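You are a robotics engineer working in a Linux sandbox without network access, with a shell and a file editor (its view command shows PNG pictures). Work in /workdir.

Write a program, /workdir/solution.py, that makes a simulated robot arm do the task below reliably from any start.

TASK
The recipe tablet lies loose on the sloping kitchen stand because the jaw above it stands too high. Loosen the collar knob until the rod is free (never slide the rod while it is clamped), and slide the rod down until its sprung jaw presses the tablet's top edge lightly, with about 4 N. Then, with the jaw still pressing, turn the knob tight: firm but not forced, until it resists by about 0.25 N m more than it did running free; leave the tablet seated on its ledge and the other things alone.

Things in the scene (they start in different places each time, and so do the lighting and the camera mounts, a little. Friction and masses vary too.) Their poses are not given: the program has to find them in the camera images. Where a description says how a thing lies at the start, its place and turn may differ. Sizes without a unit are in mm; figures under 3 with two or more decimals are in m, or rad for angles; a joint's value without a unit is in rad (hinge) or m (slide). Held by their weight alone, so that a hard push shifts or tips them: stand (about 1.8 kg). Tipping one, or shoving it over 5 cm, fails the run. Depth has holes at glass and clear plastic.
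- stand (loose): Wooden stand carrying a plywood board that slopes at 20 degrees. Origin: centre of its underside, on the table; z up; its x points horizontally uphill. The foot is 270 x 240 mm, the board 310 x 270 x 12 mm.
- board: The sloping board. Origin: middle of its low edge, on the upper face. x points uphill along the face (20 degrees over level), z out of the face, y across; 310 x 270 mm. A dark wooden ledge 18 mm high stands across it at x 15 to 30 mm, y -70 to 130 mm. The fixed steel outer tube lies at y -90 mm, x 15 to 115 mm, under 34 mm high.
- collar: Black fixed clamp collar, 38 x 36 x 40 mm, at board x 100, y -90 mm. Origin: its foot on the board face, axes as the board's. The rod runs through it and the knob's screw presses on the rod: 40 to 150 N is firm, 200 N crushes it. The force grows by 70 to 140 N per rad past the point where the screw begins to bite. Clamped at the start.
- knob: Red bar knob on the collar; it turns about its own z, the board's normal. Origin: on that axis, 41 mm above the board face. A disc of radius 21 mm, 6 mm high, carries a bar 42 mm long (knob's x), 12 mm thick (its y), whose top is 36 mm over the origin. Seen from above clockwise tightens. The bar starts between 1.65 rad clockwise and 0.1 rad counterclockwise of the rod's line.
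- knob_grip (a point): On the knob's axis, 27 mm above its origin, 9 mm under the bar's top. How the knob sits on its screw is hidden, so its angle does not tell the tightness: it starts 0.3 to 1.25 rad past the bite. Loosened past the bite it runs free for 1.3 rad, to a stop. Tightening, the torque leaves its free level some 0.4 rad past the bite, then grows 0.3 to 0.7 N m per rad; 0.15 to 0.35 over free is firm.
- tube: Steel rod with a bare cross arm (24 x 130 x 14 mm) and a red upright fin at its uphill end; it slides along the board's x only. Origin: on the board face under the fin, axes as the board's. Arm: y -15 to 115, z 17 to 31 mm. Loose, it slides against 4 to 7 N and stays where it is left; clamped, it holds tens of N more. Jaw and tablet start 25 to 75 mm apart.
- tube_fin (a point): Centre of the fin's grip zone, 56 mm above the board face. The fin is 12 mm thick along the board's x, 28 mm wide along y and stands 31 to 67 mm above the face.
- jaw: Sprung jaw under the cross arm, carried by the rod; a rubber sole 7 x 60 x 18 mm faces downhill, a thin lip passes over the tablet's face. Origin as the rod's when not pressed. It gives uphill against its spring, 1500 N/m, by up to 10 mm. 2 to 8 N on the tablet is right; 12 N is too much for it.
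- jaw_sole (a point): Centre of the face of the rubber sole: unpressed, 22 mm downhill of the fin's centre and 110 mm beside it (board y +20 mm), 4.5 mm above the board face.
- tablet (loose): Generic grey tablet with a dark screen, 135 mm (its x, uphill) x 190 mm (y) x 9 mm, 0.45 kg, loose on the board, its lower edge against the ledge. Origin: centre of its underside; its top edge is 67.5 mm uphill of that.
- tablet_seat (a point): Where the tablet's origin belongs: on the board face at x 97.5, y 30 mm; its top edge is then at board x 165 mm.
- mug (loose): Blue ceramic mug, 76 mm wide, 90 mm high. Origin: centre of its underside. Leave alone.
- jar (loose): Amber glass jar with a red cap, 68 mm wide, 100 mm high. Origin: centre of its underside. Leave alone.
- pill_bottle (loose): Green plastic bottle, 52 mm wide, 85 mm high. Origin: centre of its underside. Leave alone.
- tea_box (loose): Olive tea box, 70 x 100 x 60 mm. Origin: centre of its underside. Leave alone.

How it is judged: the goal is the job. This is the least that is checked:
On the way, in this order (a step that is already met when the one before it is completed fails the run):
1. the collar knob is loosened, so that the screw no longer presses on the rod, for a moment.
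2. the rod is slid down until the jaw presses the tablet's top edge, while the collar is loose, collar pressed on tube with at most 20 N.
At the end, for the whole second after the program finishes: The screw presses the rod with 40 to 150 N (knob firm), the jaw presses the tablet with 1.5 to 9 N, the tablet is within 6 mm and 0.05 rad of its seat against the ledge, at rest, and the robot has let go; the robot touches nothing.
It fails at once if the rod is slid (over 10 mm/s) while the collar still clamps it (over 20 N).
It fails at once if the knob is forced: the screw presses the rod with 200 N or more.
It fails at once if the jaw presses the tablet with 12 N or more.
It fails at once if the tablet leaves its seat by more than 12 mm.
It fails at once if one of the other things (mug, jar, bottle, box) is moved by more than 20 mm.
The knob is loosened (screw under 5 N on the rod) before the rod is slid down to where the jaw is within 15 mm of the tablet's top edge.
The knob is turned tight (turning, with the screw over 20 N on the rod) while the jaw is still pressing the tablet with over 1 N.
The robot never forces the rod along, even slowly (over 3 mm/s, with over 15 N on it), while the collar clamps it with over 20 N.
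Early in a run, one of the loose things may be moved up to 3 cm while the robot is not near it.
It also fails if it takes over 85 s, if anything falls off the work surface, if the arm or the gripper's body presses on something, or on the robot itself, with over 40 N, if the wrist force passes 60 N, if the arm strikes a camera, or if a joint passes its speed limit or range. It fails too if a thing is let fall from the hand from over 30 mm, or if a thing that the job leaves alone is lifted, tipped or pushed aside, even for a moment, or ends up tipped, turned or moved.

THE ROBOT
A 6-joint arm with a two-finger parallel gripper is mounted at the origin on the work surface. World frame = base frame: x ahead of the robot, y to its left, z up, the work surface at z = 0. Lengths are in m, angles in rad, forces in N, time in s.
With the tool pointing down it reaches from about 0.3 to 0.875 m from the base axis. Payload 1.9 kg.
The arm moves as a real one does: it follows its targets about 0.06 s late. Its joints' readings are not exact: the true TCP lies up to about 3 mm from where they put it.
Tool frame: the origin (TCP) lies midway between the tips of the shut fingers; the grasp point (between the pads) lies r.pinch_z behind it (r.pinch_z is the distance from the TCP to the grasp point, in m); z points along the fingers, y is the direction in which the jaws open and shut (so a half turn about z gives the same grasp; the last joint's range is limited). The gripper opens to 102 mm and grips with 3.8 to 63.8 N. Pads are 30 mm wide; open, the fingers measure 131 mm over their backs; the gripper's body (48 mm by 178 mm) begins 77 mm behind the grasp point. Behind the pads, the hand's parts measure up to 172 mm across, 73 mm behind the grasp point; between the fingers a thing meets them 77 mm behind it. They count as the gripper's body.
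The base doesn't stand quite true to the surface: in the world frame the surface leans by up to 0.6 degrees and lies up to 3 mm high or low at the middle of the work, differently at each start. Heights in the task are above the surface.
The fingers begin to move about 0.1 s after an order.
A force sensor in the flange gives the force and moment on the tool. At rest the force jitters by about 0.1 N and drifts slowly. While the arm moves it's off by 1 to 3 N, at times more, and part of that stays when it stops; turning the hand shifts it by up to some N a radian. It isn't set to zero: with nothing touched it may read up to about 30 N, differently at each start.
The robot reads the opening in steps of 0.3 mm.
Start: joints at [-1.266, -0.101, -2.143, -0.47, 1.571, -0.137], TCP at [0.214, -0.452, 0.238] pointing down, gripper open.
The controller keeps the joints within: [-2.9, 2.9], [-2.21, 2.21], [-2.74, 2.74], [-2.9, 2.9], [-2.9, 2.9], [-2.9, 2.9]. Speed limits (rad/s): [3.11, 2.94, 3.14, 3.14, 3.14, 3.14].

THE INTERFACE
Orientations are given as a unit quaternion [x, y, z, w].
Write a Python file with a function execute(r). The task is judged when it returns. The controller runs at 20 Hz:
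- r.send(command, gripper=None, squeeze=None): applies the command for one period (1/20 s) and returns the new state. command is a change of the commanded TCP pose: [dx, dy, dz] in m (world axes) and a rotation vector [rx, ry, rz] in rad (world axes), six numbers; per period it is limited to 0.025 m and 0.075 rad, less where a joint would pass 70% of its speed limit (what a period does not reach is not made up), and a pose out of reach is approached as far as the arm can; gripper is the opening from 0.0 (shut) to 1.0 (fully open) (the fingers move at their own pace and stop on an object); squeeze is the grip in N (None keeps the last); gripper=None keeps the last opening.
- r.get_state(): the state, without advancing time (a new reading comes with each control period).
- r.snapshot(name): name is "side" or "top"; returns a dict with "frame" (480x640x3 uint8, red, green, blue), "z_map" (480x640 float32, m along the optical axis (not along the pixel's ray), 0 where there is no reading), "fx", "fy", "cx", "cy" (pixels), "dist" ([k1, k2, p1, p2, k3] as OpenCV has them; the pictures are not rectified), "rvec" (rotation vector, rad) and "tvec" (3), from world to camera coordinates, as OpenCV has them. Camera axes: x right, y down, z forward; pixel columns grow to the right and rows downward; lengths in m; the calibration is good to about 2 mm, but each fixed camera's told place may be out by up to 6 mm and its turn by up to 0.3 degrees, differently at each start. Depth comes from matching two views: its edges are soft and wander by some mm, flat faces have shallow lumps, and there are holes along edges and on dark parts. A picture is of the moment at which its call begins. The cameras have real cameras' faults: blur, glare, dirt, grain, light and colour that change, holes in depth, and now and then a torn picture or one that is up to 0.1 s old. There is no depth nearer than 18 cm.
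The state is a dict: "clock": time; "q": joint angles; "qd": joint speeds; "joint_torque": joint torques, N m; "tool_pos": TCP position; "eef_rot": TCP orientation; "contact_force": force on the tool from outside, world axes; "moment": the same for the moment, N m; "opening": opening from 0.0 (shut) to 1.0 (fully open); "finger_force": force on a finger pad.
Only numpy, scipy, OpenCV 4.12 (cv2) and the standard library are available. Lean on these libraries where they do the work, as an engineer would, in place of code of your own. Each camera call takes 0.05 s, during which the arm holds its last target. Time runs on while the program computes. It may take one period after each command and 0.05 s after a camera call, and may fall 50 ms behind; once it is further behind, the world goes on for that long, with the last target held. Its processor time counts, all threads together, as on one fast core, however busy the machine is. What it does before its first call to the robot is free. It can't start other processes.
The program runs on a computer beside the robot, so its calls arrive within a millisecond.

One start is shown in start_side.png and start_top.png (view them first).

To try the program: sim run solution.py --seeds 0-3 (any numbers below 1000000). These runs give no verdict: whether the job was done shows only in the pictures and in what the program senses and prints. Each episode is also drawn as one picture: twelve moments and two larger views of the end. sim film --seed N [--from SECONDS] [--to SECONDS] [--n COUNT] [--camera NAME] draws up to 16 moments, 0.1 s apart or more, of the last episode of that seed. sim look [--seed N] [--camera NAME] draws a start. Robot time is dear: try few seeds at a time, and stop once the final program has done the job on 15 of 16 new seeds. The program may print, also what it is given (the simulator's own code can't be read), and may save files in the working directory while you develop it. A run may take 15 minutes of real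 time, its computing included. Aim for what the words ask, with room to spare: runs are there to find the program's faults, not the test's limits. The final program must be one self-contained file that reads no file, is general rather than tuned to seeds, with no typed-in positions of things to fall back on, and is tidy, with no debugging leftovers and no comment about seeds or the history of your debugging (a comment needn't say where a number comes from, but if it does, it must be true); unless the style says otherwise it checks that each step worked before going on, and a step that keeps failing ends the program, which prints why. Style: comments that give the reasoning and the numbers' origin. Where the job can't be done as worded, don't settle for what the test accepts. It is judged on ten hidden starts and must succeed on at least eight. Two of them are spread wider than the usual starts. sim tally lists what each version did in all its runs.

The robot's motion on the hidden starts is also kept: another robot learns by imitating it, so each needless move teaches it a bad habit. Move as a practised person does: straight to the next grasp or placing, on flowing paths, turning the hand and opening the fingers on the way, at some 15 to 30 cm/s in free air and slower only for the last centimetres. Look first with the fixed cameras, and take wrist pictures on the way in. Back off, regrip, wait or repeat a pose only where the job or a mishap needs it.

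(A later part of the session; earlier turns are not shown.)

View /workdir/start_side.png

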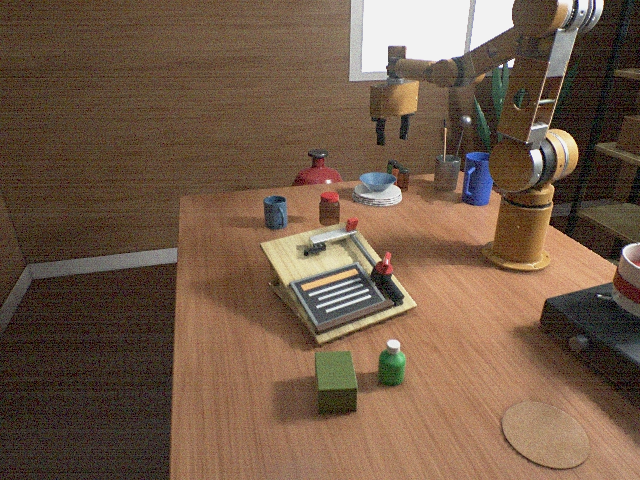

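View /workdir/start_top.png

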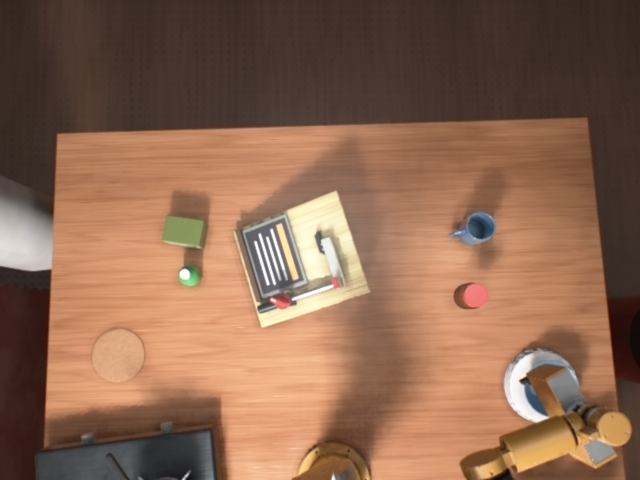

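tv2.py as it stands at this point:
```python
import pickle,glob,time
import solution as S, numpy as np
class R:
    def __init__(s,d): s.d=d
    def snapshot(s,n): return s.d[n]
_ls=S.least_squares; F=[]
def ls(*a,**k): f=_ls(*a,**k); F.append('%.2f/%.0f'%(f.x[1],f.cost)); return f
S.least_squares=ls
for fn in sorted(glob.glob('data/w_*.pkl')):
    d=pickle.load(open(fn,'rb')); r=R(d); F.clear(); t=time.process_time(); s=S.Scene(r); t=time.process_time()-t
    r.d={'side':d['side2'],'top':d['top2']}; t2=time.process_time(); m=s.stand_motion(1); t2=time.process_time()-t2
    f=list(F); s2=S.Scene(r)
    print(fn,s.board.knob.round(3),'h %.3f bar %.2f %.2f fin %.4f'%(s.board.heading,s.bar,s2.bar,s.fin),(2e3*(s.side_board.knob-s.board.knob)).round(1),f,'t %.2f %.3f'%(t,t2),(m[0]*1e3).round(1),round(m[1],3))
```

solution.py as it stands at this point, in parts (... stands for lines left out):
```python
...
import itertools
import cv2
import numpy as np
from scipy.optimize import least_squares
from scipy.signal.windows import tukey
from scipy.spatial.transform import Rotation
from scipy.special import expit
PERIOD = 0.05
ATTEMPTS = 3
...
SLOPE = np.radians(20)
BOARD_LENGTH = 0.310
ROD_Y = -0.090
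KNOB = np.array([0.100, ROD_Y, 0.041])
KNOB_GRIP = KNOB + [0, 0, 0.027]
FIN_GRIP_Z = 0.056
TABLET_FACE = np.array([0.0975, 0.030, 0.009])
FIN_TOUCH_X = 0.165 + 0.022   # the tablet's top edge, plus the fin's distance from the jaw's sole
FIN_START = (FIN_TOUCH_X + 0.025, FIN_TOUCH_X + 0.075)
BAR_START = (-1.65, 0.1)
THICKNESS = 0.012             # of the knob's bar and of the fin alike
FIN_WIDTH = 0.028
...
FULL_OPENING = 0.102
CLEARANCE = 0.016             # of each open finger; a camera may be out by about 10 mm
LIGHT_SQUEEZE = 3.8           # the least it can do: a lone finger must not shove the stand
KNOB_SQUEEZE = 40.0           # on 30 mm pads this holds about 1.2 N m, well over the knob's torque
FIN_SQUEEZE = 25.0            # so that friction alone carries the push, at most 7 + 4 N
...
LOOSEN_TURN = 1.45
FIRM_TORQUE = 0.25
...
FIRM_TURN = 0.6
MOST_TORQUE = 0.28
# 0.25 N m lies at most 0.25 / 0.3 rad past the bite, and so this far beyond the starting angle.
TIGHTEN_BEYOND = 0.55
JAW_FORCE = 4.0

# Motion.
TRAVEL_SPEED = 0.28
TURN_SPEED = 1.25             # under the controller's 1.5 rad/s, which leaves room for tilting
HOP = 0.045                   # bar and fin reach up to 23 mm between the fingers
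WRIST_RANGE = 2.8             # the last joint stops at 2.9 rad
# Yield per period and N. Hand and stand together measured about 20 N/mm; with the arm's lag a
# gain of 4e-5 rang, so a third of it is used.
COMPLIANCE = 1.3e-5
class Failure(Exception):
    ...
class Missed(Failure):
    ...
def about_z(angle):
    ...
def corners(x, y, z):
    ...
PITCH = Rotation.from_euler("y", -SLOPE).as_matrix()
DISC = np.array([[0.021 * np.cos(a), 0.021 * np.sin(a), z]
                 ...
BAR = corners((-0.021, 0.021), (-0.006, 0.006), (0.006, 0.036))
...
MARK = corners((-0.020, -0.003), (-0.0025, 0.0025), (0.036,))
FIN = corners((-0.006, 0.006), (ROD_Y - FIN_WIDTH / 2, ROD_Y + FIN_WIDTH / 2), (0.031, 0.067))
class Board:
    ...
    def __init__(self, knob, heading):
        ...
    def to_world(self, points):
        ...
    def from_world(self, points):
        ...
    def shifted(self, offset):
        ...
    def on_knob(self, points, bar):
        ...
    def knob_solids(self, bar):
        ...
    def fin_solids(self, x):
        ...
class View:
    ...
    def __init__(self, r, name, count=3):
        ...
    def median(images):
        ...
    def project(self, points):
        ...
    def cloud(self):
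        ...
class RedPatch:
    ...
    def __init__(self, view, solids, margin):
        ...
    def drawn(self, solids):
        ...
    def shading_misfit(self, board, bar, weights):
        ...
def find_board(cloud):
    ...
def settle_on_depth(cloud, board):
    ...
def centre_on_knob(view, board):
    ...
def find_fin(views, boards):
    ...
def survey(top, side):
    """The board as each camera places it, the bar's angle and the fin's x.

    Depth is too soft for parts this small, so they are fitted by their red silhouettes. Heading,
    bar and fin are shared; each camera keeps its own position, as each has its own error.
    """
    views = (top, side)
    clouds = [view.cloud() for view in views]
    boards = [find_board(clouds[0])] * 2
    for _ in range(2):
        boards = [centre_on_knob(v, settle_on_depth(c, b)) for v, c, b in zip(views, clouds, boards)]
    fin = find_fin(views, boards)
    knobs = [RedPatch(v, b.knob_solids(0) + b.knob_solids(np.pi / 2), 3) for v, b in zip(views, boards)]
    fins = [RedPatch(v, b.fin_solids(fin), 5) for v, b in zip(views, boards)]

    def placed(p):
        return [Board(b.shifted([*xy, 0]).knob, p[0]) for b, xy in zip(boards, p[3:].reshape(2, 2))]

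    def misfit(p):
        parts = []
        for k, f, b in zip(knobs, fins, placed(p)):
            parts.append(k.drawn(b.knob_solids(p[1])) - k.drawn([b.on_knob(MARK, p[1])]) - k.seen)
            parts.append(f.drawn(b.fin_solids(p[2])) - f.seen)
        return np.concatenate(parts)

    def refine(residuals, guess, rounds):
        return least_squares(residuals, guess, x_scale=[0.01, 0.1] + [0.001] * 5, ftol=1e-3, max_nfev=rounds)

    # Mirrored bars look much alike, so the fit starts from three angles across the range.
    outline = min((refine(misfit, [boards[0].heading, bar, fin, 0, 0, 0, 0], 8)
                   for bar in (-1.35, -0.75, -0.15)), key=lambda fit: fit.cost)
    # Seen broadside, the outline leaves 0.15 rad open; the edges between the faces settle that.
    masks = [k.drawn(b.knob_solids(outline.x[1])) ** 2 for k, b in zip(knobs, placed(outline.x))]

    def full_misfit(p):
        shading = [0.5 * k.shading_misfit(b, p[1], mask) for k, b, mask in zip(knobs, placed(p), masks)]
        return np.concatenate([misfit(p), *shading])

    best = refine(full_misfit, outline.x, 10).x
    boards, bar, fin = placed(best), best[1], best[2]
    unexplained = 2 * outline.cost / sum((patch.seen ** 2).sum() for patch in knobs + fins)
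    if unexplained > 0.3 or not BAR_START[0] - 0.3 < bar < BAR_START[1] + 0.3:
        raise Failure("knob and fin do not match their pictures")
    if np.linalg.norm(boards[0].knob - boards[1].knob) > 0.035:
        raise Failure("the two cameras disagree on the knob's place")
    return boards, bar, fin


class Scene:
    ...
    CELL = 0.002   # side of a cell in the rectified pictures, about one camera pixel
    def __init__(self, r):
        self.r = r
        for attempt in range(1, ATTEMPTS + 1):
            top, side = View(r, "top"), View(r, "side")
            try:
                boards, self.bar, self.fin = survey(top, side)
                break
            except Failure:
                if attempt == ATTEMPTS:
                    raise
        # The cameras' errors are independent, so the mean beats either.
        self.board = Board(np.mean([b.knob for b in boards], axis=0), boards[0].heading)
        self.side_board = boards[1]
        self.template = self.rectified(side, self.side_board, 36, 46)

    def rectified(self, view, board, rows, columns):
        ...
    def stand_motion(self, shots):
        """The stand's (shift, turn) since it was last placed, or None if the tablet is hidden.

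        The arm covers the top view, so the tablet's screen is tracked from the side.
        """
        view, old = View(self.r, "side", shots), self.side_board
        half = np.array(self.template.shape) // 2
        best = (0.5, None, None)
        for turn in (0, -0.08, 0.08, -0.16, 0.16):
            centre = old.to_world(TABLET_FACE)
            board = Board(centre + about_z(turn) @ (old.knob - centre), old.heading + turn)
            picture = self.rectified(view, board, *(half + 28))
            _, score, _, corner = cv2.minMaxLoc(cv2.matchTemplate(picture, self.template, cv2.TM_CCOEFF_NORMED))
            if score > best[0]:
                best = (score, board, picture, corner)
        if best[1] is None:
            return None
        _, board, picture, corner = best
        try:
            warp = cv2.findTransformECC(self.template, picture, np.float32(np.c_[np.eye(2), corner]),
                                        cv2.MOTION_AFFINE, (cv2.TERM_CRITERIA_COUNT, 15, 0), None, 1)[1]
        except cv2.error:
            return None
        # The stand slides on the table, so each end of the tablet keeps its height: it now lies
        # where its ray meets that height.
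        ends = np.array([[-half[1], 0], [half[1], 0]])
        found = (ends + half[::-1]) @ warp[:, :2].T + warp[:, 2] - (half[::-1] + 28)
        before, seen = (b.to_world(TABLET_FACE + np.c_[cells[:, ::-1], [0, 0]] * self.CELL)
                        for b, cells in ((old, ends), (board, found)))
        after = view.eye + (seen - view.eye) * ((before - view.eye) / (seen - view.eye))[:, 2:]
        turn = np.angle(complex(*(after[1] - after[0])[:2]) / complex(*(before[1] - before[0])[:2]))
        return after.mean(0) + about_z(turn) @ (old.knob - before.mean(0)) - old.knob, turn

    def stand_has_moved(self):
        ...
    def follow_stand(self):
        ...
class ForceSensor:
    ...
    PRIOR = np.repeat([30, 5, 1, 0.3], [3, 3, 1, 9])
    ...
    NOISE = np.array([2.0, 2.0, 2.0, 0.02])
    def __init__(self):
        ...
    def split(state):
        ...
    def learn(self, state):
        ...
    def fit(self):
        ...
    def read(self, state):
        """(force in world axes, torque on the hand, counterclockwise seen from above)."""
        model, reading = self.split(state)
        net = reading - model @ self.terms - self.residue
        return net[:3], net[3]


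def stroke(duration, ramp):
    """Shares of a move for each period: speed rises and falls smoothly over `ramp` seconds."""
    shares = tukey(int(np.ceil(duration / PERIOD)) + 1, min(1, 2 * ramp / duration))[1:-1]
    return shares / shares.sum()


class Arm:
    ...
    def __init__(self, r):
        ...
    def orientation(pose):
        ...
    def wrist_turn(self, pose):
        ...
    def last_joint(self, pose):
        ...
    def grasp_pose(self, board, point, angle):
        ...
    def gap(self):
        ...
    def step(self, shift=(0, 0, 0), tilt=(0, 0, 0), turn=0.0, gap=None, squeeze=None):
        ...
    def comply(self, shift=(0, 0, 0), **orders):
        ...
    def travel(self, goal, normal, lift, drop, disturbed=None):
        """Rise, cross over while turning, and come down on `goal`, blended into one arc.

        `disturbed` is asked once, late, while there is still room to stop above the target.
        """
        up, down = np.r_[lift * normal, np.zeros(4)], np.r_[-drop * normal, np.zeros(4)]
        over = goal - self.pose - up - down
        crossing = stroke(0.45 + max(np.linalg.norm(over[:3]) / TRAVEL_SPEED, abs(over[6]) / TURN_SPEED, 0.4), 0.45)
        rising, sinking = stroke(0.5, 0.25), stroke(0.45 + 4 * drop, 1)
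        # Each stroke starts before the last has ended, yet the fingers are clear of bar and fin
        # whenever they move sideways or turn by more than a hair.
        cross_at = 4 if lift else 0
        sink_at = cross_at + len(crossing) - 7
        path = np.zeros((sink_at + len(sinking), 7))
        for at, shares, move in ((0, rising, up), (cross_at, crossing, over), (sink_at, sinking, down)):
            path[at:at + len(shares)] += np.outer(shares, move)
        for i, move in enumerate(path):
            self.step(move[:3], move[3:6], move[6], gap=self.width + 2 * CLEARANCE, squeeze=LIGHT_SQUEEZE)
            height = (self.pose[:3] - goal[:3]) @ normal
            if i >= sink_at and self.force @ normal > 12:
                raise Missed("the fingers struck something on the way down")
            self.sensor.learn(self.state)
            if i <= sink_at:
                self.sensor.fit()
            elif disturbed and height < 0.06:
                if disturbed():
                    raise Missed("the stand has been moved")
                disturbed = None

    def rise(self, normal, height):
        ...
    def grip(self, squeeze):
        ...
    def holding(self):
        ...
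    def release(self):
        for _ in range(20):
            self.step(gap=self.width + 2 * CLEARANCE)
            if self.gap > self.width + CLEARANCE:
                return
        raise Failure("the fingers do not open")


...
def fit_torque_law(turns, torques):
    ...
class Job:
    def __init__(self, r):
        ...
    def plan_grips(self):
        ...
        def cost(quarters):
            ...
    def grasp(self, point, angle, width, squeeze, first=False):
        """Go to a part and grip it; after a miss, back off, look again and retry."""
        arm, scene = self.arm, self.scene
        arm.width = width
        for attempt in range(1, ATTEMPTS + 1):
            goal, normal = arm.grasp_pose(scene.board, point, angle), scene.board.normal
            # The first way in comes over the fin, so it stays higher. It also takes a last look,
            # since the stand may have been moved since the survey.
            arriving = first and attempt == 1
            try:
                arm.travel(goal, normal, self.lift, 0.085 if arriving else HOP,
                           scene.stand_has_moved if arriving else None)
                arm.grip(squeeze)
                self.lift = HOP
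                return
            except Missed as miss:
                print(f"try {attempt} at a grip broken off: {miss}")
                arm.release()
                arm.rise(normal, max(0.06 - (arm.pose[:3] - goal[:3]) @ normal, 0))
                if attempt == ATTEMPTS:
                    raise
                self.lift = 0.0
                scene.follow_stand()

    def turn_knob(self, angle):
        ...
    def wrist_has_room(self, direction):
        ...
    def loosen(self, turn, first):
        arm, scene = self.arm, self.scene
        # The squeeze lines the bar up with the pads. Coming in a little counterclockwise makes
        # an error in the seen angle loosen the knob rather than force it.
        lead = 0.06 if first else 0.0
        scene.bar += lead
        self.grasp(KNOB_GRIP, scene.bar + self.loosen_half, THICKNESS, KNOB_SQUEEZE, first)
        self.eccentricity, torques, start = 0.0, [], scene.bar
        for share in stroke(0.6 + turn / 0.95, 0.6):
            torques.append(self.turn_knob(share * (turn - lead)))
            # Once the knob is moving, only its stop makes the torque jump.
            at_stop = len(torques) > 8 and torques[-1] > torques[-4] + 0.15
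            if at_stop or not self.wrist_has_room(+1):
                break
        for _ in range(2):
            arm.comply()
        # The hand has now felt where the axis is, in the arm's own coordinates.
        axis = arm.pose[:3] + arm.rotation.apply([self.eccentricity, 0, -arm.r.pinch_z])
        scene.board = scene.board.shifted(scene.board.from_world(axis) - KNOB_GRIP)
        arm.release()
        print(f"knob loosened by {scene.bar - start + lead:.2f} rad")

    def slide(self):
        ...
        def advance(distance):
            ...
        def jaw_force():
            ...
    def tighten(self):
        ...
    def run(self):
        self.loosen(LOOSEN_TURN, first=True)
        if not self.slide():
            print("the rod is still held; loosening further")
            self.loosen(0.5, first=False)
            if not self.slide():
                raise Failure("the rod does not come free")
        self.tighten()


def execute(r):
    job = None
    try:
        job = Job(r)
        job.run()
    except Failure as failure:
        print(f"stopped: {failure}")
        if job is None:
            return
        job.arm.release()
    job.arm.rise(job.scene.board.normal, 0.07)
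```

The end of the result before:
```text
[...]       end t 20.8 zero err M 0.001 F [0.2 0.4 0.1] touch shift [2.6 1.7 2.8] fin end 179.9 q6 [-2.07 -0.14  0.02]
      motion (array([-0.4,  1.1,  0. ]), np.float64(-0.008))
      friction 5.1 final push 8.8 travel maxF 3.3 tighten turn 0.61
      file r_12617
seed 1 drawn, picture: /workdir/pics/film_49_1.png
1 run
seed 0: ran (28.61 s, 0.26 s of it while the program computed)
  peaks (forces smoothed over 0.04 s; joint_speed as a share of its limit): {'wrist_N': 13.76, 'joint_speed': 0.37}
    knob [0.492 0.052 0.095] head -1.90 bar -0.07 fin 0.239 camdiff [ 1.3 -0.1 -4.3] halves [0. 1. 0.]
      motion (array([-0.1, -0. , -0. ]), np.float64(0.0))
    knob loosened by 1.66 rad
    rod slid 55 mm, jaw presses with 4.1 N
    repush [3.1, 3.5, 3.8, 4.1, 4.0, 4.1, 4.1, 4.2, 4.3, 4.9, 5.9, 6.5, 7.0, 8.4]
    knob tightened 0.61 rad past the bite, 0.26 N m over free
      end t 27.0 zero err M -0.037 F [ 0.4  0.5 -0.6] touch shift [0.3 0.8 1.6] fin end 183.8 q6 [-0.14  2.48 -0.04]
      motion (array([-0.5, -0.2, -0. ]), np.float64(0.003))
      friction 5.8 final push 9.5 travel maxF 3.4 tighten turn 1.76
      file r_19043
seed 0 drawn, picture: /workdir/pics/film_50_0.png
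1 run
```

```bash
cd /workdir; python3 - <<'E'
s=open('solution.py').read()
def rep(a,b):
    global s
    assert s.count(a)==1,a
    s=s.replace(a,b)
def between(a,b,new):
    global s
    i=s.index(a); j=s.index(b,i) if b else len(s); s=s[:i]+new+s[j:]
rep('''        for i, move in enumerate(path):
''','''        # A long chord would pass close by the base and fold the elbow to its stop, so it is bowed
        # out until its middle is as far from the base as its nearer end.
        middle = (self.pose[:2] + goal[:2]) / 2
        ends, centre = min(np.linalg.norm(self.pose[:2]), np.linalg.norm(goal[:2])), np.linalg.norm(middle)
        done = np.r_[0, np.cumsum(crossing)]
        path[cross_at:cross_at + len(crossing), :2] += np.outer(np.diff(4 * done * (1 - done)),
                                                                middle * max(ends / centre - 1, 0))
        for i, move in enumerate(path):
''')
rep("TRAVEL_SPEED = 0.28","TRAVEL_SPEED = 0.27")
rep('''        for _ in range(20):
            self.step(gap=self.width + 2 * CLEARANCE)
            if self.gap > self.width + CLEARANCE:
                return
''','''        for _ in range(20):
            if self.gap > self.width + CLEARANCE:
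                return
            self.step(gap=self.width + 2 * CLEARANCE)
''')
rep('''                arm.release()
                return False''','''                arm.release()
                scene.fin = start
                return False''')
between("        self.tighten()\n",None,'''        self.tighten()

    def leave(self):
        self.arm.release()
        self.arm.rise(self.scene.board.normal, 0.07)


def execute(r):
    try:
        job = Job(r)
        try:
            job.run()
        finally:
            job.leave()
    except Failure as failure:
        print(f"stopped: {failure}")
''')
open('solution.py','w').write(s)
E
cat > tv3.py <<'E'
import pickle,glob,numpy as np
src=open('solution.py').read().replace("    if unexplained >","    print('%.2f'%unexplained,end=' ')\n    if unexplained >").replace("        if best[1] is None:","        print('m%.2f'%best[0],end=' ')\n        if best[1] is None:")
S={}; exec(src,S)
class R:
    def __init__(s,f): s.f=f; s.i=0
    def snapshot(s,n): s.i+=1; return s.f(n,s.i%3)
for fn in sorted(glob.glob('data/s?.pkl')): d=pickle.load(open(fn,'rb')); S['Scene'](R(lambda n,i:d[n,i]))
for fn in sorted(glob.glob('data/w_*.pkl')): d=pickle.load(open(fn,'rb')); S['Scene'](R(lambda n,i:d[n]))
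E
OMP_NUM_THREADS=1 python3 tv3.py; echo; awk 'length>110' solution.py; sed -n '/^class Arm/,$p' solution.py
```

```text
0.07 0.05 0.07 0.07 0.07 0.08 0.13 0.08 0.12 0.06 0.10 0.08 0.05 0.09 0.09 0.09 0.11 0.06 0.06 0.07 
            _, score, _, corner = cv2.minMaxLoc(cv2.matchTemplate(picture, self.template, cv2.TM_CCOEFF_NORMED))
        crossing = stroke(0.45 + max(np.linalg.norm(over[:3]) / TRAVEL_SPEED, abs(over[6]) / TURN_SPEED, 0.4), 0.45)
class Arm:
    """Keeps the commanded pose as seven numbers: position, tilt (a rotation vector) and yaw.

    The yaw is never wrapped, so a move turns the way the last joint has room for.
    """

    def __init__(self, r):
        self.r, self.state = r, r.get_state()
        self.rotation = Rotation.from_quat(self.state["eef_rot"])
        tool_x = self.rotation.apply([1, 0, 0])
        self.pose = np.r_[self.state["tool_pos"], 0, 0, 0, np.arctan2(tool_x[1], tool_x[0])]
        self.wrist_zero = self.state["q"][5] - self.wrist_turn(self.pose)
        self.sensor = ForceSensor()
        self.sensor.learn(self.state)
        self.sensor.fit()
        self.force, self.torque = np.zeros(3), 0.0
        self.width = THICKNESS   # of the part held or about to be

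    @staticmethod
    def orientation(pose):
        return Rotation.from_rotvec(pose[3:6]) * Rotation.from_euler("xz", [np.pi, pose[6]])

    def wrist_turn(self, pose):
        """The last joint makes up the difference between the arm's bearing and the hand's yaw.

        The bearing is that of the wrist, about 0.23 m behind the TCP as judged from joint readings.
        """
        wrist = pose[:3] - self.orientation(pose).apply([0, 0, 0.23])
        return np.arctan2(wrist[1], wrist[0]) - pose[6]

    def last_joint(self, pose):
        return self.wrist_zero + self.wrist_turn(pose)

    def grasp_pose(self, board, point, angle):
        """Fingers square to the board, pads on `point`, their width along the given angle."""
        tcp = board.to_world(point) - self.r.pinch_z * board.normal
        return np.r_[tcp, -SLOPE * board.across, board.heading + angle]

    @property
    def gap(self):
        return self.state["opening"] * FULL_OPENING

    def step(self, shift=(0, 0, 0), tilt=(0, 0, 0), turn=0.0, gap=None, squeeze=None):
        self.pose = self.pose + np.r_[shift, tilt, turn]
        rotation = self.orientation(self.pose)
        command = np.r_[shift, (rotation * self.rotation.inv()).as_rotvec()]
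        self.rotation = rotation
        self.state = self.r.send(command, None if gap is None else gap / FULL_OPENING, squeeze)
        self.force, self.torque = self.sensor.read(self.state)
        # At full speed the arm's lag alone makes about 25 mm.
        if np.linalg.norm(self.state["tool_pos"] - self.pose[:3]) > 0.05:
            raise Failure("the arm does not follow its commands")

    def comply(self, shift=(0, 0, 0), **orders):
        """One period while holding something, giving way to the force on the hand."""
        self.step(shift + np.clip(COMPLIANCE * self.force, -3e-4, 3e-4), **orders)
        if np.linalg.norm(self.force) > 35:
            raise Failure("the hand is jammed against the stand")

    def travel(self, goal, normal, lift, drop, disturbed=None):
        """Rise, cross over while turning, and come down on `goal`, blended into one arc.

        `disturbed` is asked once, late, while there is still room to stop above the target.
        """
        up, down = np.r_[lift * normal, np.zeros(4)], np.r_[-drop * normal, np.zeros(4)]
        over = goal - self.pose - up - down
        crossing = stroke(0.45 + max(np.linalg.norm(over[:3]) / TRAVEL_SPEED, abs(over[6]) / TURN_SPEED, 0.4), 0.45)
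        rising, sinking = stroke(0.5, 0.25), stroke(0.45 + 4 * drop, 1)
        # Each stroke starts before the last has ended, yet the fingers are clear of bar and fin
        # whenever they move sideways or turn by more than a hair.
        cross_at = 4 if lift else 0
        sink_at = cross_at + len(crossing) - 7
        path = np.zeros((sink_at + len(sinking), 7))
        for at, shares, move in ((0, rising, up), (cross_at, crossing, over), (sink_at, sinking, down)):
            path[at:at + len(shares)] += np.outer(shares, move)
        # A long chord would pass close by the base and fold the elbow to its stop, so it is bowed
        # out until its middle is as far from the base as its nearer end.
        middle = (self.pose[:2] + goal[:2]) / 2
        ends, centre = min(np.linalg.norm(self.pose[:2]), np.linalg.norm(goal[:2])), np.linalg.norm(middle)
        done = np.r_[0, np.cumsum(crossing)]
        path[cross_at:cross_at + len(crossing), :2] += np.outer(np.diff(4 * done * (1 - done)),
                                                                middle * max(ends / centre - 1, 0))
        for i, move in enumerate(path):
            self.step(move[:3], move[3:6], move[6], gap=self.width + 2 * CLEARANCE, squeeze=LIGHT_SQUEEZE)
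            height = (self.pose[:3] - goal[:3]) @ normal
            if i >= sink_at and self.force @ normal > 12:
                raise Missed("the fingers struck something on the way down")
            self.sensor.learn(self.state)
            if i <= sink_at:
                self.sensor.fit()
            elif disturbed and height < 0.06:
                if disturbed():
                    raise Missed("the stand has been moved")
                disturbed = None

    def rise(self, normal, height):
        for share in stroke(0.4 + 3 * height, 1):
            self.step(share * height * normal)

    def grip(self, squeeze):
        """Touch the part lightly, centre the hand on it, and only then squeeze."""
        for _ in range(2):   # the fingers start 0.1 s after the order: time to zero the sensor
            self.step(gap=0)
            self.sensor.learn(self.state)
        self.sensor.fit()
        for i in range(20):
            before = self.gap
            self.step()
            if i >= 2 and before - self.gap < 0.001:
                break
        if self.gap < self.width - 0.004:
            raise Missed("the fingers shut on nothing")
        # A lone finger on the part shows by its force; half the excess gap is then the offset.
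        jaws = self.rotation.apply([0, 1, 0])
        if abs(self.force @ jaws) > LIGHT_SQUEEZE:
            offset = np.sign(self.force @ jaws) * max(self.gap - self.width, 0) / 2
            for share in stroke(0.2 + 25 * abs(offset), 1):
                self.comply(share * offset * jaws)
        for force in np.geomspace(LIGHT_SQUEEZE, squeeze, 5)[1:]:
            self.comply(squeeze=force)
        if not self.holding:
            raise Missed(f"the fingers stopped {self.gap * 1000:.0f} mm apart, not on the part")

    @property
    def holding(self):
        return abs(self.gap - self.width) < 0.003

    def release(self):
        for _ in range(20):
            if self.gap > self.width + CLEARANCE:
                return
            self.step(gap=self.width + 2 * CLEARANCE)
        raise Failure("the fingers do not open")


# --------------------------------------------------------------------------------------- job

def fit_torque_law(turns, torques):
    """(free level, bite, rate) of a torque that is flat and then rises in a straight line.

    Only the last radian counts, so that drift during a long free run does not.
    """
    recent = turns > turns[-1] - 1.0
    turns, torques = turns[recent], torques[recent]
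    guess = [torques.min(), turns[-1] - (torques[-1] - torques.min()) / 0.5, 0.5]
    fit = least_squares(lambda p: p[0] + p[2] * np.maximum(turns - p[1], 0) - torques, guess,
                        bounds=([-np.inf, -np.inf, 0.2], [np.inf, np.inf, 1.0]), max_nfev=15)
    return tuple(fit.x)


class Job:
    def __init__(self, r):
        self.scene = Scene(r)
        self.arm = Arm(r)
        self.lift = 0.0           # nothing to lift clear of until the first grip
        self.eccentricity = 0.0   # of the knob's axis from the TCP, along the bar
        self.plan_grips()

    def plan_grips(self):
        """Choose which way round the hand takes the knob, the fin and the knob again.

        The bar can be held every half turn and the fin every quarter turn. The last joint must
        have room for the turn that follows; within that, the hand turns as little as it can.
        """
        arm, board, bar = self.arm, self.scene.board, self.scene.bar
        loose = bar + LOOSEN_TURN
        grips = [((KNOB_GRIP, bar), (KNOB_GRIP, loose)),
                 (([self.scene.fin, ROD_Y, FIN_GRIP_Z], 0), ([FIN_TOUCH_X, ROD_Y, FIN_GRIP_Z], 0)),
                 ((KNOB_GRIP, loose), (KNOB_GRIP, bar - TIGHTEN_BEYOND))]
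        spans = np.array([[arm.last_joint(arm.grasp_pose(board, *end)) for end in grip] for grip in grips])

        def cost(quarters):
            joint = spans - np.pi / 2 * np.array(quarters)[:, None]
            swings = abs(joint[:, 0] - [arm.state["q"][5], *joint[:2, 1]])
            # The first swing counts less: it is made during the long way to the stand.
            return swings @ [0.5, 1, 1] + 1000 * np.maximum(abs(joint) - WRIST_RANGE, 0).sum()

        quarters = min(itertools.product(range(-4, 5, 2), range(-4, 5), range(-4, 5, 2)), key=cost)
        self.loosen_half, self.fin_angle, self.tighten_half = np.pi / 2 * np.array(quarters)
        self.fin_width = THICKNESS if quarters[1] % 2 else FIN_WIDTH

    def grasp(self, point, angle, width, squeeze, first=False):
        """Go to a part and grip it; after a miss, back off, look again and retry."""
        arm, scene = self.arm, self.scene
        arm.width = width
        for attempt in range(1, ATTEMPTS + 1):
            goal, normal = arm.grasp_pose(scene.board, point, angle), scene.board.normal
            # The first way in comes over the fin, so it stays higher. It also takes a last look,
            # since the stand may have been moved since the survey.
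            arriving = first and attempt == 1
            try:
                arm.travel(goal, normal, self.lift, 0.085 if arriving else HOP,
                           scene.stand_has_moved if arriving else None)
                arm.grip(squeeze)
                self.lift = HOP
                return
            except Missed as miss:
                print(f"try {attempt} at a grip broken off: {miss}")
                arm.release()
                arm.rise(normal, max(0.06 - (arm.pose[:3] - goal[:3]) @ normal, 0))
                if attempt == ATTEMPTS:
                    raise
                self.lift = 0.0
                scene.follow_stand()

    def turn_knob(self, angle):
        """Turn for one period about the knob's axis; returns the torque against the turn.

        Closing the fingers centres the hand across the bar but not along it. That error shows as
        a sideways force once the knob turns, and the pivot is moved until the force is gone.
        """
        arm, normal = self.arm, self.scene.board.normal
        sideways = np.cross(normal, arm.rotation.apply([1, 0, 0]))
        # The integral term of the compliance: an eighth of its gain, fading out at low speeds.
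        self.eccentricity -= COMPLIANCE / 8 * (arm.force @ sideways) * angle / (angle ** 2 + 0.02 ** 2)
        self.eccentricity = np.clip(self.eccentricity, -0.012, 0.012)
        arm.comply(-self.eccentricity * angle * sideways, turn=angle)
        self.scene.bar += angle
        if not arm.holding:
            raise Failure("the knob slipped in the fingers")
        return -np.sign(angle) * arm.torque

    def wrist_has_room(self, direction):
        return -direction * self.arm.state["q"][5] < 2.85

    def loosen(self, turn, first):
        arm, scene = self.arm, self.scene
        # The squeeze lines the bar up with the pads. Coming in a little counterclockwise makes
        # an error in the seen angle loosen the knob rather than force it.
        lead = 0.06 if first else 0.0
        scene.bar += lead
        self.grasp(KNOB_GRIP, scene.bar + self.loosen_half, THICKNESS, KNOB_SQUEEZE, first)
        self.eccentricity, torques, start = 0.0, [], scene.bar
        for share in stroke(0.6 + turn / 0.95, 0.6):
            torques.append(self.turn_knob(share * (turn - lead)))
            # Once the knob is moving, only its stop makes the torque jump.
            at_stop = len(torques) > 8 and torques[-1] > torques[-4] + 0.15
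            if at_stop or not self.wrist_has_room(+1):
                break
        for _ in range(2):
            arm.comply()
        # The hand has now felt where the axis is, in the arm's own coordinates.
        axis = arm.pose[:3] + arm.rotation.apply([self.eccentricity, 0, -arm.r.pinch_z])
        scene.board = scene.board.shifted(scene.board.from_world(axis) - KNOB_GRIP)
        arm.release()
        print(f"knob loosened by {scene.bar - start + lead:.2f} rad")

    def slide(self):
        """Slide the rod until the jaw presses; returns False if the collar still holds it.

        The push is the rod's friction, unknown but steady, plus the jaw's spring. The friction is
        read over a stretch 4 to 12 mm back, which the 2.7 mm of spring travel never reaches.
        """
        arm, scene = self.arm, self.scene
        self.grasp([scene.fin, ROD_Y, FIN_GRIP_Z], self.fin_angle, self.fin_width, FIN_SQUEEZE)
        board = scene.board
        start, speed, places, pushes = scene.fin, 0.0, [], []

        def advance(distance):
            """Firm along the rod, yielding across it."""
            across = arm.force - (arm.force @ board.uphill) * board.uphill
            arm.step(COMPLIANCE * across - distance * board.uphill)
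            scene.fin -= distance
            places.append(scene.fin)
            pushes.append(arm.force @ board.uphill)

        def jaw_force():
            back = np.array(places) - scene.fin
            sliding = np.array(pushes)[(back > 0.004) & (back < 0.012)]
            return np.mean(pushes[-2:]) - np.median(sliding) if start - scene.fin > 0.012 else 0.0

        while True:
            # Start gently in case the rod is still held, and creep from 4 mm before the tablet.
            gap = scene.fin - FIN_TOUCH_X
            speed = min(speed + 0.004, 0.06, max(3 * (gap - 0.002), 0.006))
            advance(speed * PERIOD)
            # A loose rod takes 7 N at most, and it must not be pushed with 15 N while clamped.
            if gap > 0.010 and np.mean(pushes[-2:]) > 11:
                arm.release()
                scene.fin = start
                return False
            if gap < -0.009 or jaw_force() > 7.5 or pushes[-1] > 16:
                raise Failure("the jaw was not felt to meet the tablet where it should")
            # The arm's lag adds about 0.5 N after the stop. The reading at rest decides.
            if jaw_force() > JAW_FORCE - 0.5:
                for _ in range(4):
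                    advance(0.0)
                pressed, speed = jaw_force(), 0.0
                if pressed > JAW_FORCE - 1 and gap < 0.010:
                    break
        arm.release()
        print(f"rod slid {(start - scene.fin) * 1000:.0f} mm, jaw presses with {pressed:.1f} N")
        return True

    def tighten(self):
        arm, scene = self.arm, self.scene
        self.grasp(KNOB_GRIP, scene.bar + self.tighten_half, THICKNESS, KNOB_SQUEEZE)
        self.eccentricity, start, joint_start = 0.0, scene.bar, arm.state["q"][5]
        speed, turns, torques, law = 0.0, [], [], None
        goal = 1.3 + 1.3   # until the bite is felt: the whole free run, and more than firm can take
        while start - scene.bar < goal and self.wrist_has_room(-1):
            speed = min(speed + 0.1, np.clip(4 * (goal - start + scene.bar), 0.2, 0.9))
            torque = self.turn_knob(-speed * PERIOD)
            # The joint's reading, unlike the command, is in step with the torque. The first
            # 0.03 rad only take up the wind-up in the pads.
            turned = arm.state["q"][5] - joint_start
            if turned > 0.03:
                turns.append(turned)
                torques.append(torque)
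            if len(torques) > 5 and (law or torque > min(torques) + 0.13):
                law = free, bite, rate = fit_torque_law(np.array(turns), np.array(torques))
                goal = bite + np.clip(FIRM_TURN, FIRM_TORQUE / rate, MOST_TORQUE / rate)
                if torque - free > MOST_TORQUE + 0.04:
                    break
        if law is None:
            raise Failure("the knob turns on without getting firm")
        for _ in range(3):
            arm.comply()
        excess = arm.torque - free
        arm.release()
        if not 0.15 < excess < 0.35:
            raise Failure(f"the knob ended {excess:.2f} N m over free, which is not firm")
        print(f"knob tightened {start - scene.bar - bite:.2f} rad past the bite, {excess:.2f} N m over free")

    def run(self):
        self.loosen(LOOSEN_TURN, first=True)
        if not self.slide():
            print("the rod is still held; loosening further")
            self.loosen(0.5, first=False)
            if not self.slide():
                raise Failure("the rod does not come free")
        self.tighten()

    def leave(self):
        self.arm.release()
        self.arm.rise(self.scene.board.normal, 0.07)


def execute(r):
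    try:
        job = Job(r)
        try:
            job.run()
        finally:
            job.leave()
    except Failure as failure:
        print(f"stopped: {failure}")
```

```bash
cd /workdir; python3 - <<'E'
s=open('solution.py').read()
def rep(a,b):
    global s
    assert s.count(a)==1,a
    s=s.replace(a,b)
rep('''            _, score, _, corner = cv2.minMaxLoc(cv2.matchTemplate(picture, self.template, cv2.TM_CCOEFF_NORMED))
''','''            match = cv2.matchTemplate(picture, self.template, cv2.TM_CCOEFF_NORMED)
            _, score, _, corner = cv2.minMaxLoc(match)
''')
rep('''        crossing = stroke(0.45 + max(np.linalg.norm(over[:3]) / TRAVEL_SPEED, abs(over[6]) / TURN_SPEED, 0.4), 0.45)
        rising, sinking = stroke(0.5, 0.25), stroke(0.45 + 4 * drop, 1)
''','''        cruise = max(np.linalg.norm(over[:3]) / TRAVEL_SPEED, abs(over[6]) / TURN_SPEED, 0.4)
        rising, crossing, sinking = stroke(0.5), stroke(cruise + 0.45, 0.45), stroke(0.45 + 4 * drop)
''')
rep('''def stroke(duration, ramp):
    """Shares of a move for each period: speed rises and falls smoothly over `ramp` seconds."""''','''def stroke(duration, ramp=np.inf):
    """Shares of a move for each period. Speed rises and falls smoothly, over at most `ramp` s."""''')
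rep("stroke(0.4 + 3 * height, 1)","stroke(0.4 + 3 * height)")
rep("abs(offset), 1)","abs(offset))")
rep('''            # A loose rod takes 7 N at most, and it must not be pushed with 15 N while clamped.
            if gap > 0.010 and np''','''            # A loose rod takes 7 N at most, and it must not be pushed with 15 N while clamped.
            # Against a clamped rod, arm and pads give about 4 mm before the push gets this high.
            if start - scene.fin < 0.010 and np''')
rep('''        half = np.array(self.template.shape) // 2
        best = (0.5, None, None)
''','''        half = np.array(self.template.shape) // 2
        margin = 28     # cells: a 3 cm shove, and the parallax it makes on the slope
        best = (0.5,)   # a weaker correlation is not the tablet
''')
rep("*(half + 28))","*(half + margin))")
rep("(half[::-1] + 28)","(half[::-1] + margin)")
rep("if best[1] is None:","if len(best) == 1:")
rep('''        self.template = self.rectified(side, self.side_board, 36, 46)''','''        self.template = self.rectified(side, self.side_board, 36, 46)   # about the tablet's size''')
rep("    if unexplained > 0.3 or","    # Good fits left 0.05 to 0.13 of the red unexplained.\n    if unexplained > 0.3 or")
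open('solution.py','w').write(s)
E
sed -n '1,/^class ForceSensor/p' solution.py | head -75; sim run solution.py --seeds 100-107 | grep -v printed
```

```text
"""Clamp the recipe tablet: loosen the knob, slide the jaw onto the tablet, tighten the knob.

The fixed cameras place the stand to some millimetres; touch does the rest. Units are m, rad, N
and s. Angles about the board's normal count counterclockwise from uphill, so positive loosens.
"""
import itertools

import cv2
import numpy as np
from scipy.optimize import least_squares
from scipy.signal.windows import tukey
from scipy.spatial.transform import Rotation
from scipy.special import expit

PERIOD = 0.05
ATTEMPTS = 3

# Geometry in the board's frame, from the task's description.
SLOPE = np.radians(20)
BOARD_LENGTH = 0.310
ROD_Y = -0.090
KNOB = np.array([0.100, ROD_Y, 0.041])
KNOB_GRIP = KNOB + [0, 0, 0.027]
FIN_GRIP_Z = 0.056
TABLET_FACE = np.array([0.0975, 0.030, 0.009])
FIN_TOUCH_X = 0.165 + 0.022   # the tablet's top edge, plus the fin's distance from the jaw's sole
FIN_START = (FIN_TOUCH_X + 0.025, FIN_TOUCH_X + 0.075)
BAR_START = (-1.65, 0.1)
THICKNESS = 0.012             # of the knob's bar and of the fin alike
FIN_WIDTH = 0.028

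# The gripper.
FULL_OPENING = 0.102
CLEARANCE = 0.016             # of each open finger; a camera may be out by about 10 mm
LIGHT_SQUEEZE = 3.8           # the least it can do: a lone finger must not shove the stand
KNOB_SQUEEZE = 40.0           # on 30 mm pads this holds about 1.2 N m, well over the knob's torque
FIN_SQUEEZE = 25.0            # so that friction alone carries the push, at most 7 + 4 N

# The knob starts 0.3 to 1.25 rad past the bite and meets its stop 1.3 rad before the bite, so
# every turn between 1.25 and 1.6 rad frees the rod and stays off the stop.
LOOSEN_TURN = 1.45
FIRM_TORQUE = 0.25
# Measured against the stop, the torque leaves its free level right at the bite, and 0.25 N m can
# come only 0.5 rad later. At the softest, 70 N/rad, the screw needs 0.57 rad for its 40 N. So the
# knob goes on to FIRM_TURN past the bite, as long as the torque stays well inside the firm range.
FIRM_TURN = 0.6
MOST_TORQUE = 0.28
# 0.25 N m lies at most 0.25 / 0.3 rad past the bite, and so this far beyond the starting angle.
TIGHTEN_BEYOND = 0.55
JAW_FORCE = 4.0

# Motion.
TRAVEL_SPEED = 0.27
TURN_SPEED = 1.25             # under the controller's 1.5 rad/s, which leaves room for tilting
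HOP = 0.045                   # bar and fin reach up to 23 mm between the fingers
WRIST_RANGE = 2.8             # the last joint stops at 2.9 rad
# Yield per period and N. Hand and stand together measured about 20 N/mm; with the arm's lag a
# gain of 4e-5 rang, so a third of it is used.
COMPLIANCE = 1.3e-5


class Failure(Exception):
    """A step did not work; the message says why."""


class Missed(Failure):
    """The fingers did not get round their target; another look and try may help."""


# ---------------------------------------------------------------------------------- geometry

def about_z(angle):
    c, s = np.cos(angle), np.sin(angle)
    return np.array([[c, -s, 0], [s, c, 0], [0, 0, 1]])

seed 100: ran (18.84 s, 0.24 s of it while the program computed)
  peaks (forces smoothed over 0.04 s; joint_speed as a share of its limit): {'wrist_N': 10.82, 'joint_speed': 0.33}
    knob loosened by 1.45 rad
    rod slid 63 mm, jaw presses with 3.9 N
    knob tightened 0.60 rad past the bite, 0.29 N m over free
seed 101: ran (18.73 s, 0.28 s of it while the program computed)
  peaks (forces smoothed over 0.04 s; joint_speed as a share of its limit): {'wrist_N': 8.82, 'joint_speed': 0.3}
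    knob loosened by 1.45 rad
    rod slid 78 mm, jaw presses with 4.0 N
    knob tightened 0.58 rad past the bite, 0.28 N m over free
seed 102: ran (18.59 s, 0.24 s of it while the program computed)
  peaks (forces smoothed over 0.04 s; joint_speed as a share of its limit): {'wrist_N': 8.87, 'joint_speed': 0.29}
    knob loosened by 1.45 rad
    rod slid 78 mm, jaw presses with 3.9 N
    knob tightened 0.56 rad past the bite, 0.29 N m over free
seed 103: ran (17.9 s, 0.25 s of it while the program computed)
  peaks (forces smoothed over 0.04 s; joint_speed as a share of its limit): {'wrist_N': 17.21, 'joint_speed': 0.35}
    knob loosened by 1.45 rad
    rod slid 63 mm, jaw presses with 3.9 N
    knob tightened 0.60 rad past the bite, 0.26 N m over free
seed 104: ran (19.29 s, 0.29 s of it while the program computed)
  peaks (forces smoothed over 0.04 s; joint_speed as a share of its limit): {'wrist_N': 10.02, 'joint_speed': 0.32}
    knob loosened by 1.45 rad
    rod slid 61 mm, jaw presses with 4.4 N
    knob tightened 0.61 rad past the bite, 0.28 N m over free
seed 105: ran (17.91 s, 0.26 s of it while the program computed)
  peaks (forces smoothed over 0.04 s; joint_speed as a share of its limit): {'wrist_N': 13.18, 'joint_speed': 0.29}
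    knob loosened by 1.45 rad
    rod slid 59 mm, jaw presses with 3.9 N
    knob tightened 0.60 rad past the bite, 0.25 N m over free
seed 106: ran (17.09 s, 0.29 s of it while the program computed)
  peaks (forces smoothed over 0.04 s; joint_speed as a share of its limit): {'wrist_N': 10.01, 'joint_speed': 0.29}
    knob loosened by 1.45 rad
    rod slid 44 mm, jaw presses with 4.3 N
    knob tightened 0.60 rad past the bite, 0.29 N m over free
seed 107: ran (18.21 s, 0.26 s of it while the program computed)
  peaks (forces smoothed over 0.04 s; joint_speed as a share of its limit): {'wrist_N': 10.46, 'joint_speed': 0.29}
    knob loosened by 1.45 rad
    rod slid 37 mm, jaw presses with 4.1 N
    knob tightened 0.59 rad past the bite, 0.27 N m over free
seed 100 drawn, picture: /workdir/pics/film_58_100.png
seed 101 drawn, picture: /workdir/pics/film_58_101.png
seed 102 drawn, picture: /workdir/pics/film_58_102.png
seed 103 drawn, picture: /workdir/pics/film_58_103.png
seed 104 drawn, picture: /workdir/pics/film_58_104.png
seed 105 drawn, picture: /workdir/pics/film_58_105.png
seed 106 drawn, picture: /workdir/pics/film_58_106.png
seed 107 drawn, picture: /workdir/pics/film_58_107.png
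8 run
```

```bash
cd /workdir; sim run solution.py --seeds 108-115 | grep -v -e printed -e drawn; python3 - <<'E'
import cv2,glob,numpy as np
T=[]
for s in range(100,116):
    im=cv2.imread(sorted(glob.glob(f'pics/film_*_{s}.png'))[-1])
    a=cv2.resize(im[:225,:300],(600,450),interpolation=cv2.INTER_CUBIC)[130:400,200:440]; b=im[675:,600:][130:400,200:440]
    t=np.hstack([a,b]); cv2.putText(t,str(s),(5,20),0,.7,(0,255,255),2); T.append(t)
cv2.imwrite('pics/ends.png',np.vstack([np.hstack(T[i:i+4]) for i in range(0,16,4)]))
E
sim film --seed 103 --from 2.4 --to 17 --n 16; sim tally | tail -8
```

View /workdir/pics/ends.png

```text
seed 108: ran (18.74 s, 0.29 s of it while the program computed)
  peaks (forces smoothed over 0.04 s; joint_speed as a share of its limit): {'wrist_N': 10.56, 'joint_speed': 0.32}
    knob loosened by 1.45 rad
    rod slid 50 mm, jaw presses with 4.2 N
    knob tightened 0.54 rad past the bite, 0.28 N m over free
seed 109: ran (18.7 s, 0.25 s of it while the program computed)
  peaks (forces smoothed over 0.04 s; joint_speed as a share of its limit): {'wrist_N': 15.61, 'joint_speed': 0.29}
    knob loosened by 1.45 rad
    rod slid 54 mm, jaw presses with 3.9 N
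    knob tightened 0.71 rad past the bite, 0.25 N m over free
seed 110: ran (18.01 s, 0.26 s of it while the program computed)
  peaks (forces smoothed over 0.04 s; joint_speed as a share of its limit): {'wrist_N': 9.39, 'joint_speed': 0.31}
    knob loosened by 1.45 rad
    rod slid 34 mm, jaw presses with 4.1 N
    knob tightened 0.60 rad past the bite, 0.29 N m over free
seed 111: ran (17.56 s, 0.26 s of it while the program computed)
  peaks (forces smoothed over 0.04 s; joint_speed as a share of its limit): {'wrist_N': 10.69, 'joint_speed': 0.29}
    knob loosened by 1.45 rad
    rod slid 40 mm, jaw presses with 4.1 N
    knob tightened 0.59 rad past the bite, 0.28 N m over free
seed 112: ran (18.03 s, 0.28 s of it while the program computed)
  peaks (forces smoothed over 0.04 s; joint_speed as a share of its limit): {'wrist_N': 9.0, 'joint_speed': 0.3}
    knob loosened by 1.45 rad
    rod slid 44 mm, jaw presses with 4.2 N
    knob tightened 0.56 rad past the bite, 0.29 N m over free
seed 113: ran (18.76 s, 0.26 s of it while the program computed)
  peaks (forces smoothed over 0.04 s; joint_speed as a share of its limit): {'wrist_N': 11.64, 'joint_speed': 0.32}
    knob loosened by 1.45 rad
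    rod slid 30 mm, jaw presses with 4.3 N
    knob tightened 0.60 rad past the bite, 0.29 N m over free
seed 114: ran (17.57 s, 0.27 s of it while the program computed)
  peaks (forces smoothed over 0.04 s; joint_speed as a share of its limit): {'wrist_N': 12.36, 'joint_speed': 0.33}
    knob loosened by 1.45 rad
    rod slid 73 mm, jaw presses with 4.0 N
    knob tightened 0.60 rad past the bite, 0.28 N m over free
seed 115: ran (17.51 s, 0.26 s of it while the program computed)
  peaks (forces smoothed over 0.04 s; joint_speed as a share of its limit): {'wrist_N': 9.01, 'joint_speed': 0.32}
    knob loosened by 1.45 rad
    rod slid 39 mm, jaw presses with 4.4 N
    knob tightened 0.60 rad past the bite, 0.29 N m over free
8 run
picture: /workdir/pics/part_0_103.png
version 5, knob.py: 4 runs, on seeds 0-3; peak wrist force 12 N, highest fall 0 mm, largest shift of a thing to be left alone 0 mm
version 6, ang.py: 3 runs, on seeds 5,17-18; peak wrist force 14 N, highest fall 0 mm, largest shift of a thing to be left alone 0 mm
version 7, dev.py: 6 runs, on seeds 1-6; peak wrist force 15 N, highest fall 0 mm, largest shift of a thing to be left alone 0 mm
version 8, dev.py: 8 runs, on seeds 5-6,8-13; peak wrist force 18 N, highest fall 0 mm, largest shift of a thing to be left alone 0 mm
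version 9, dev_drag.py: 1 runs, on seeds 2; peak wrist force 27 N, highest fall 0 mm, largest shift of a thing to be left alone 0 mm
version 10, dev_short.py: 1 runs, on seeds 1; peak wrist force 14 N, highest fall 0 mm, largest shift of a thing to be left alone 0 mm
version 11, dev_stop.py: 1 runs, on seeds 0; peak wrist force 14 N, highest fall 0 mm, largest shift of a thing to be left alone 0 mm
version 12, solution.py as it stands: 16 runs, on seeds 100-115; peak wrist force 17 N, highest fall 0 mm, largest shift of a thing to be left alone 0 mm
```

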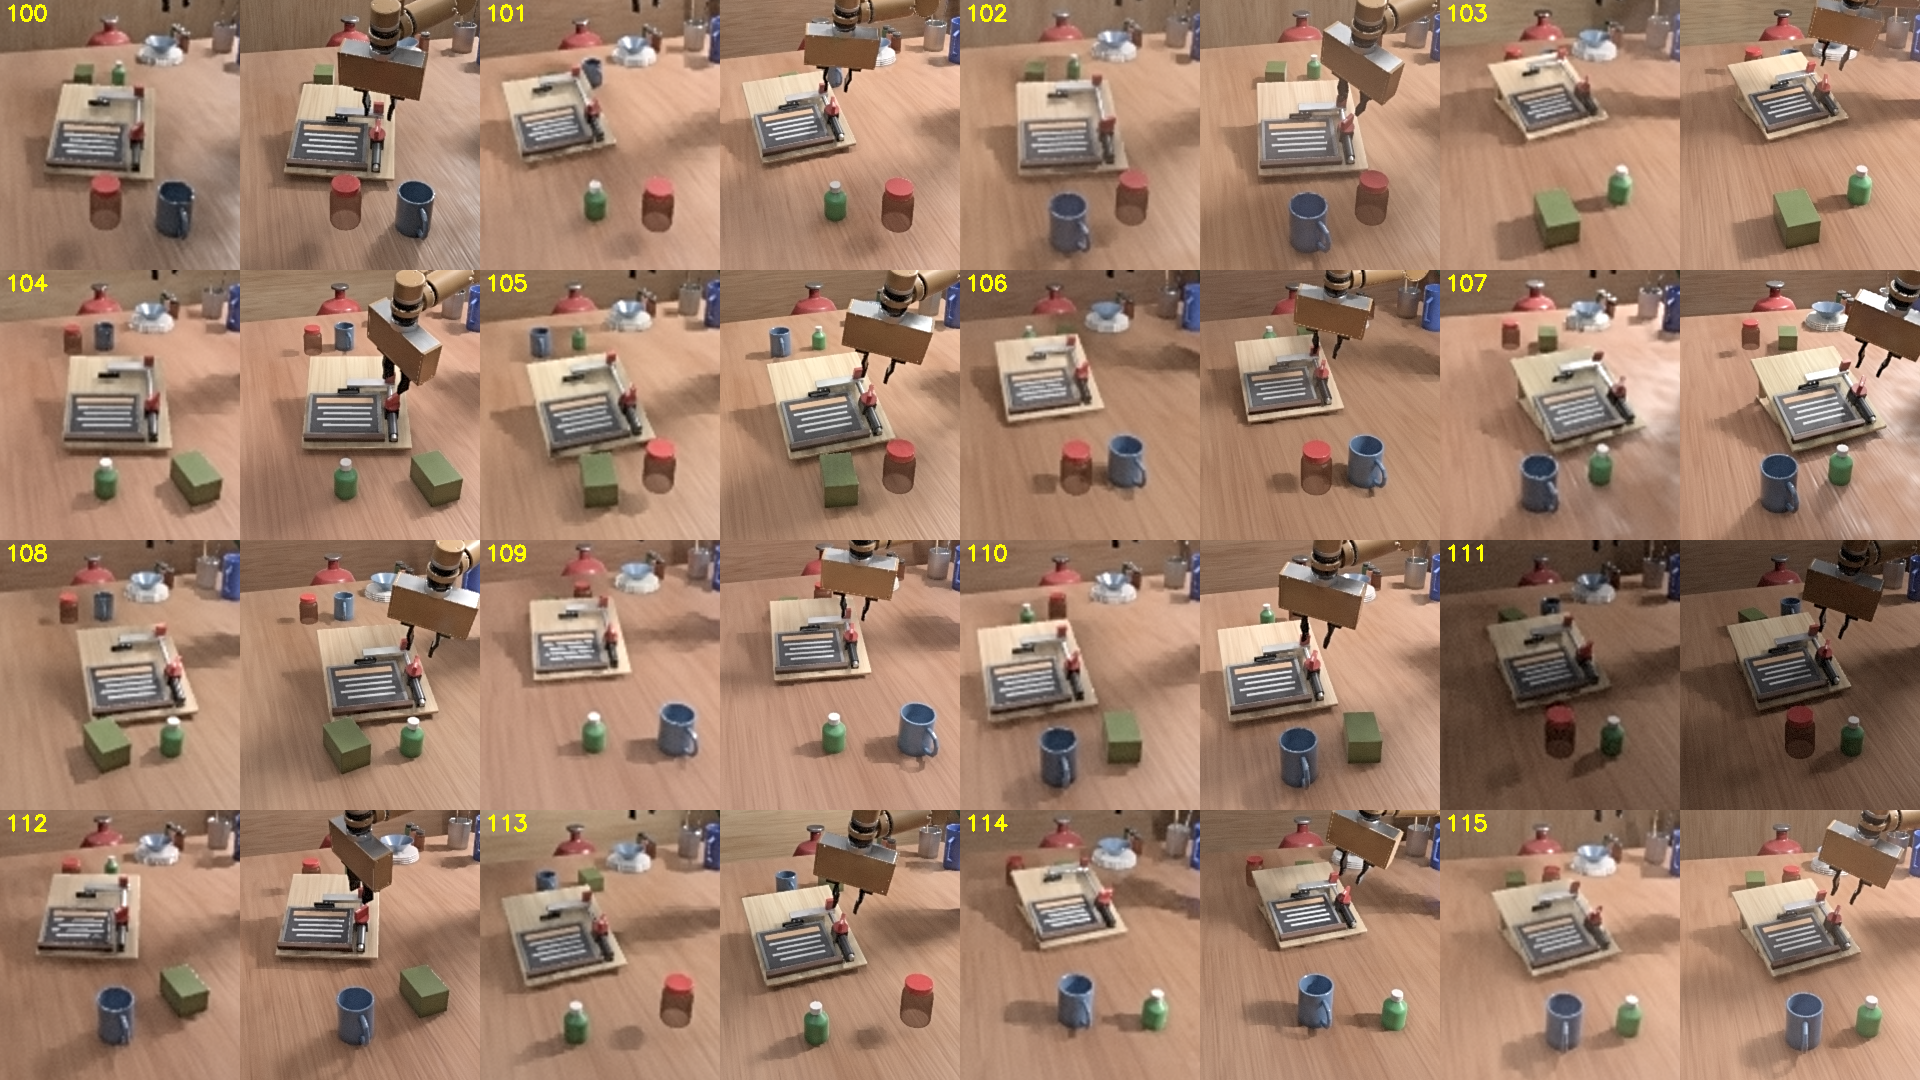

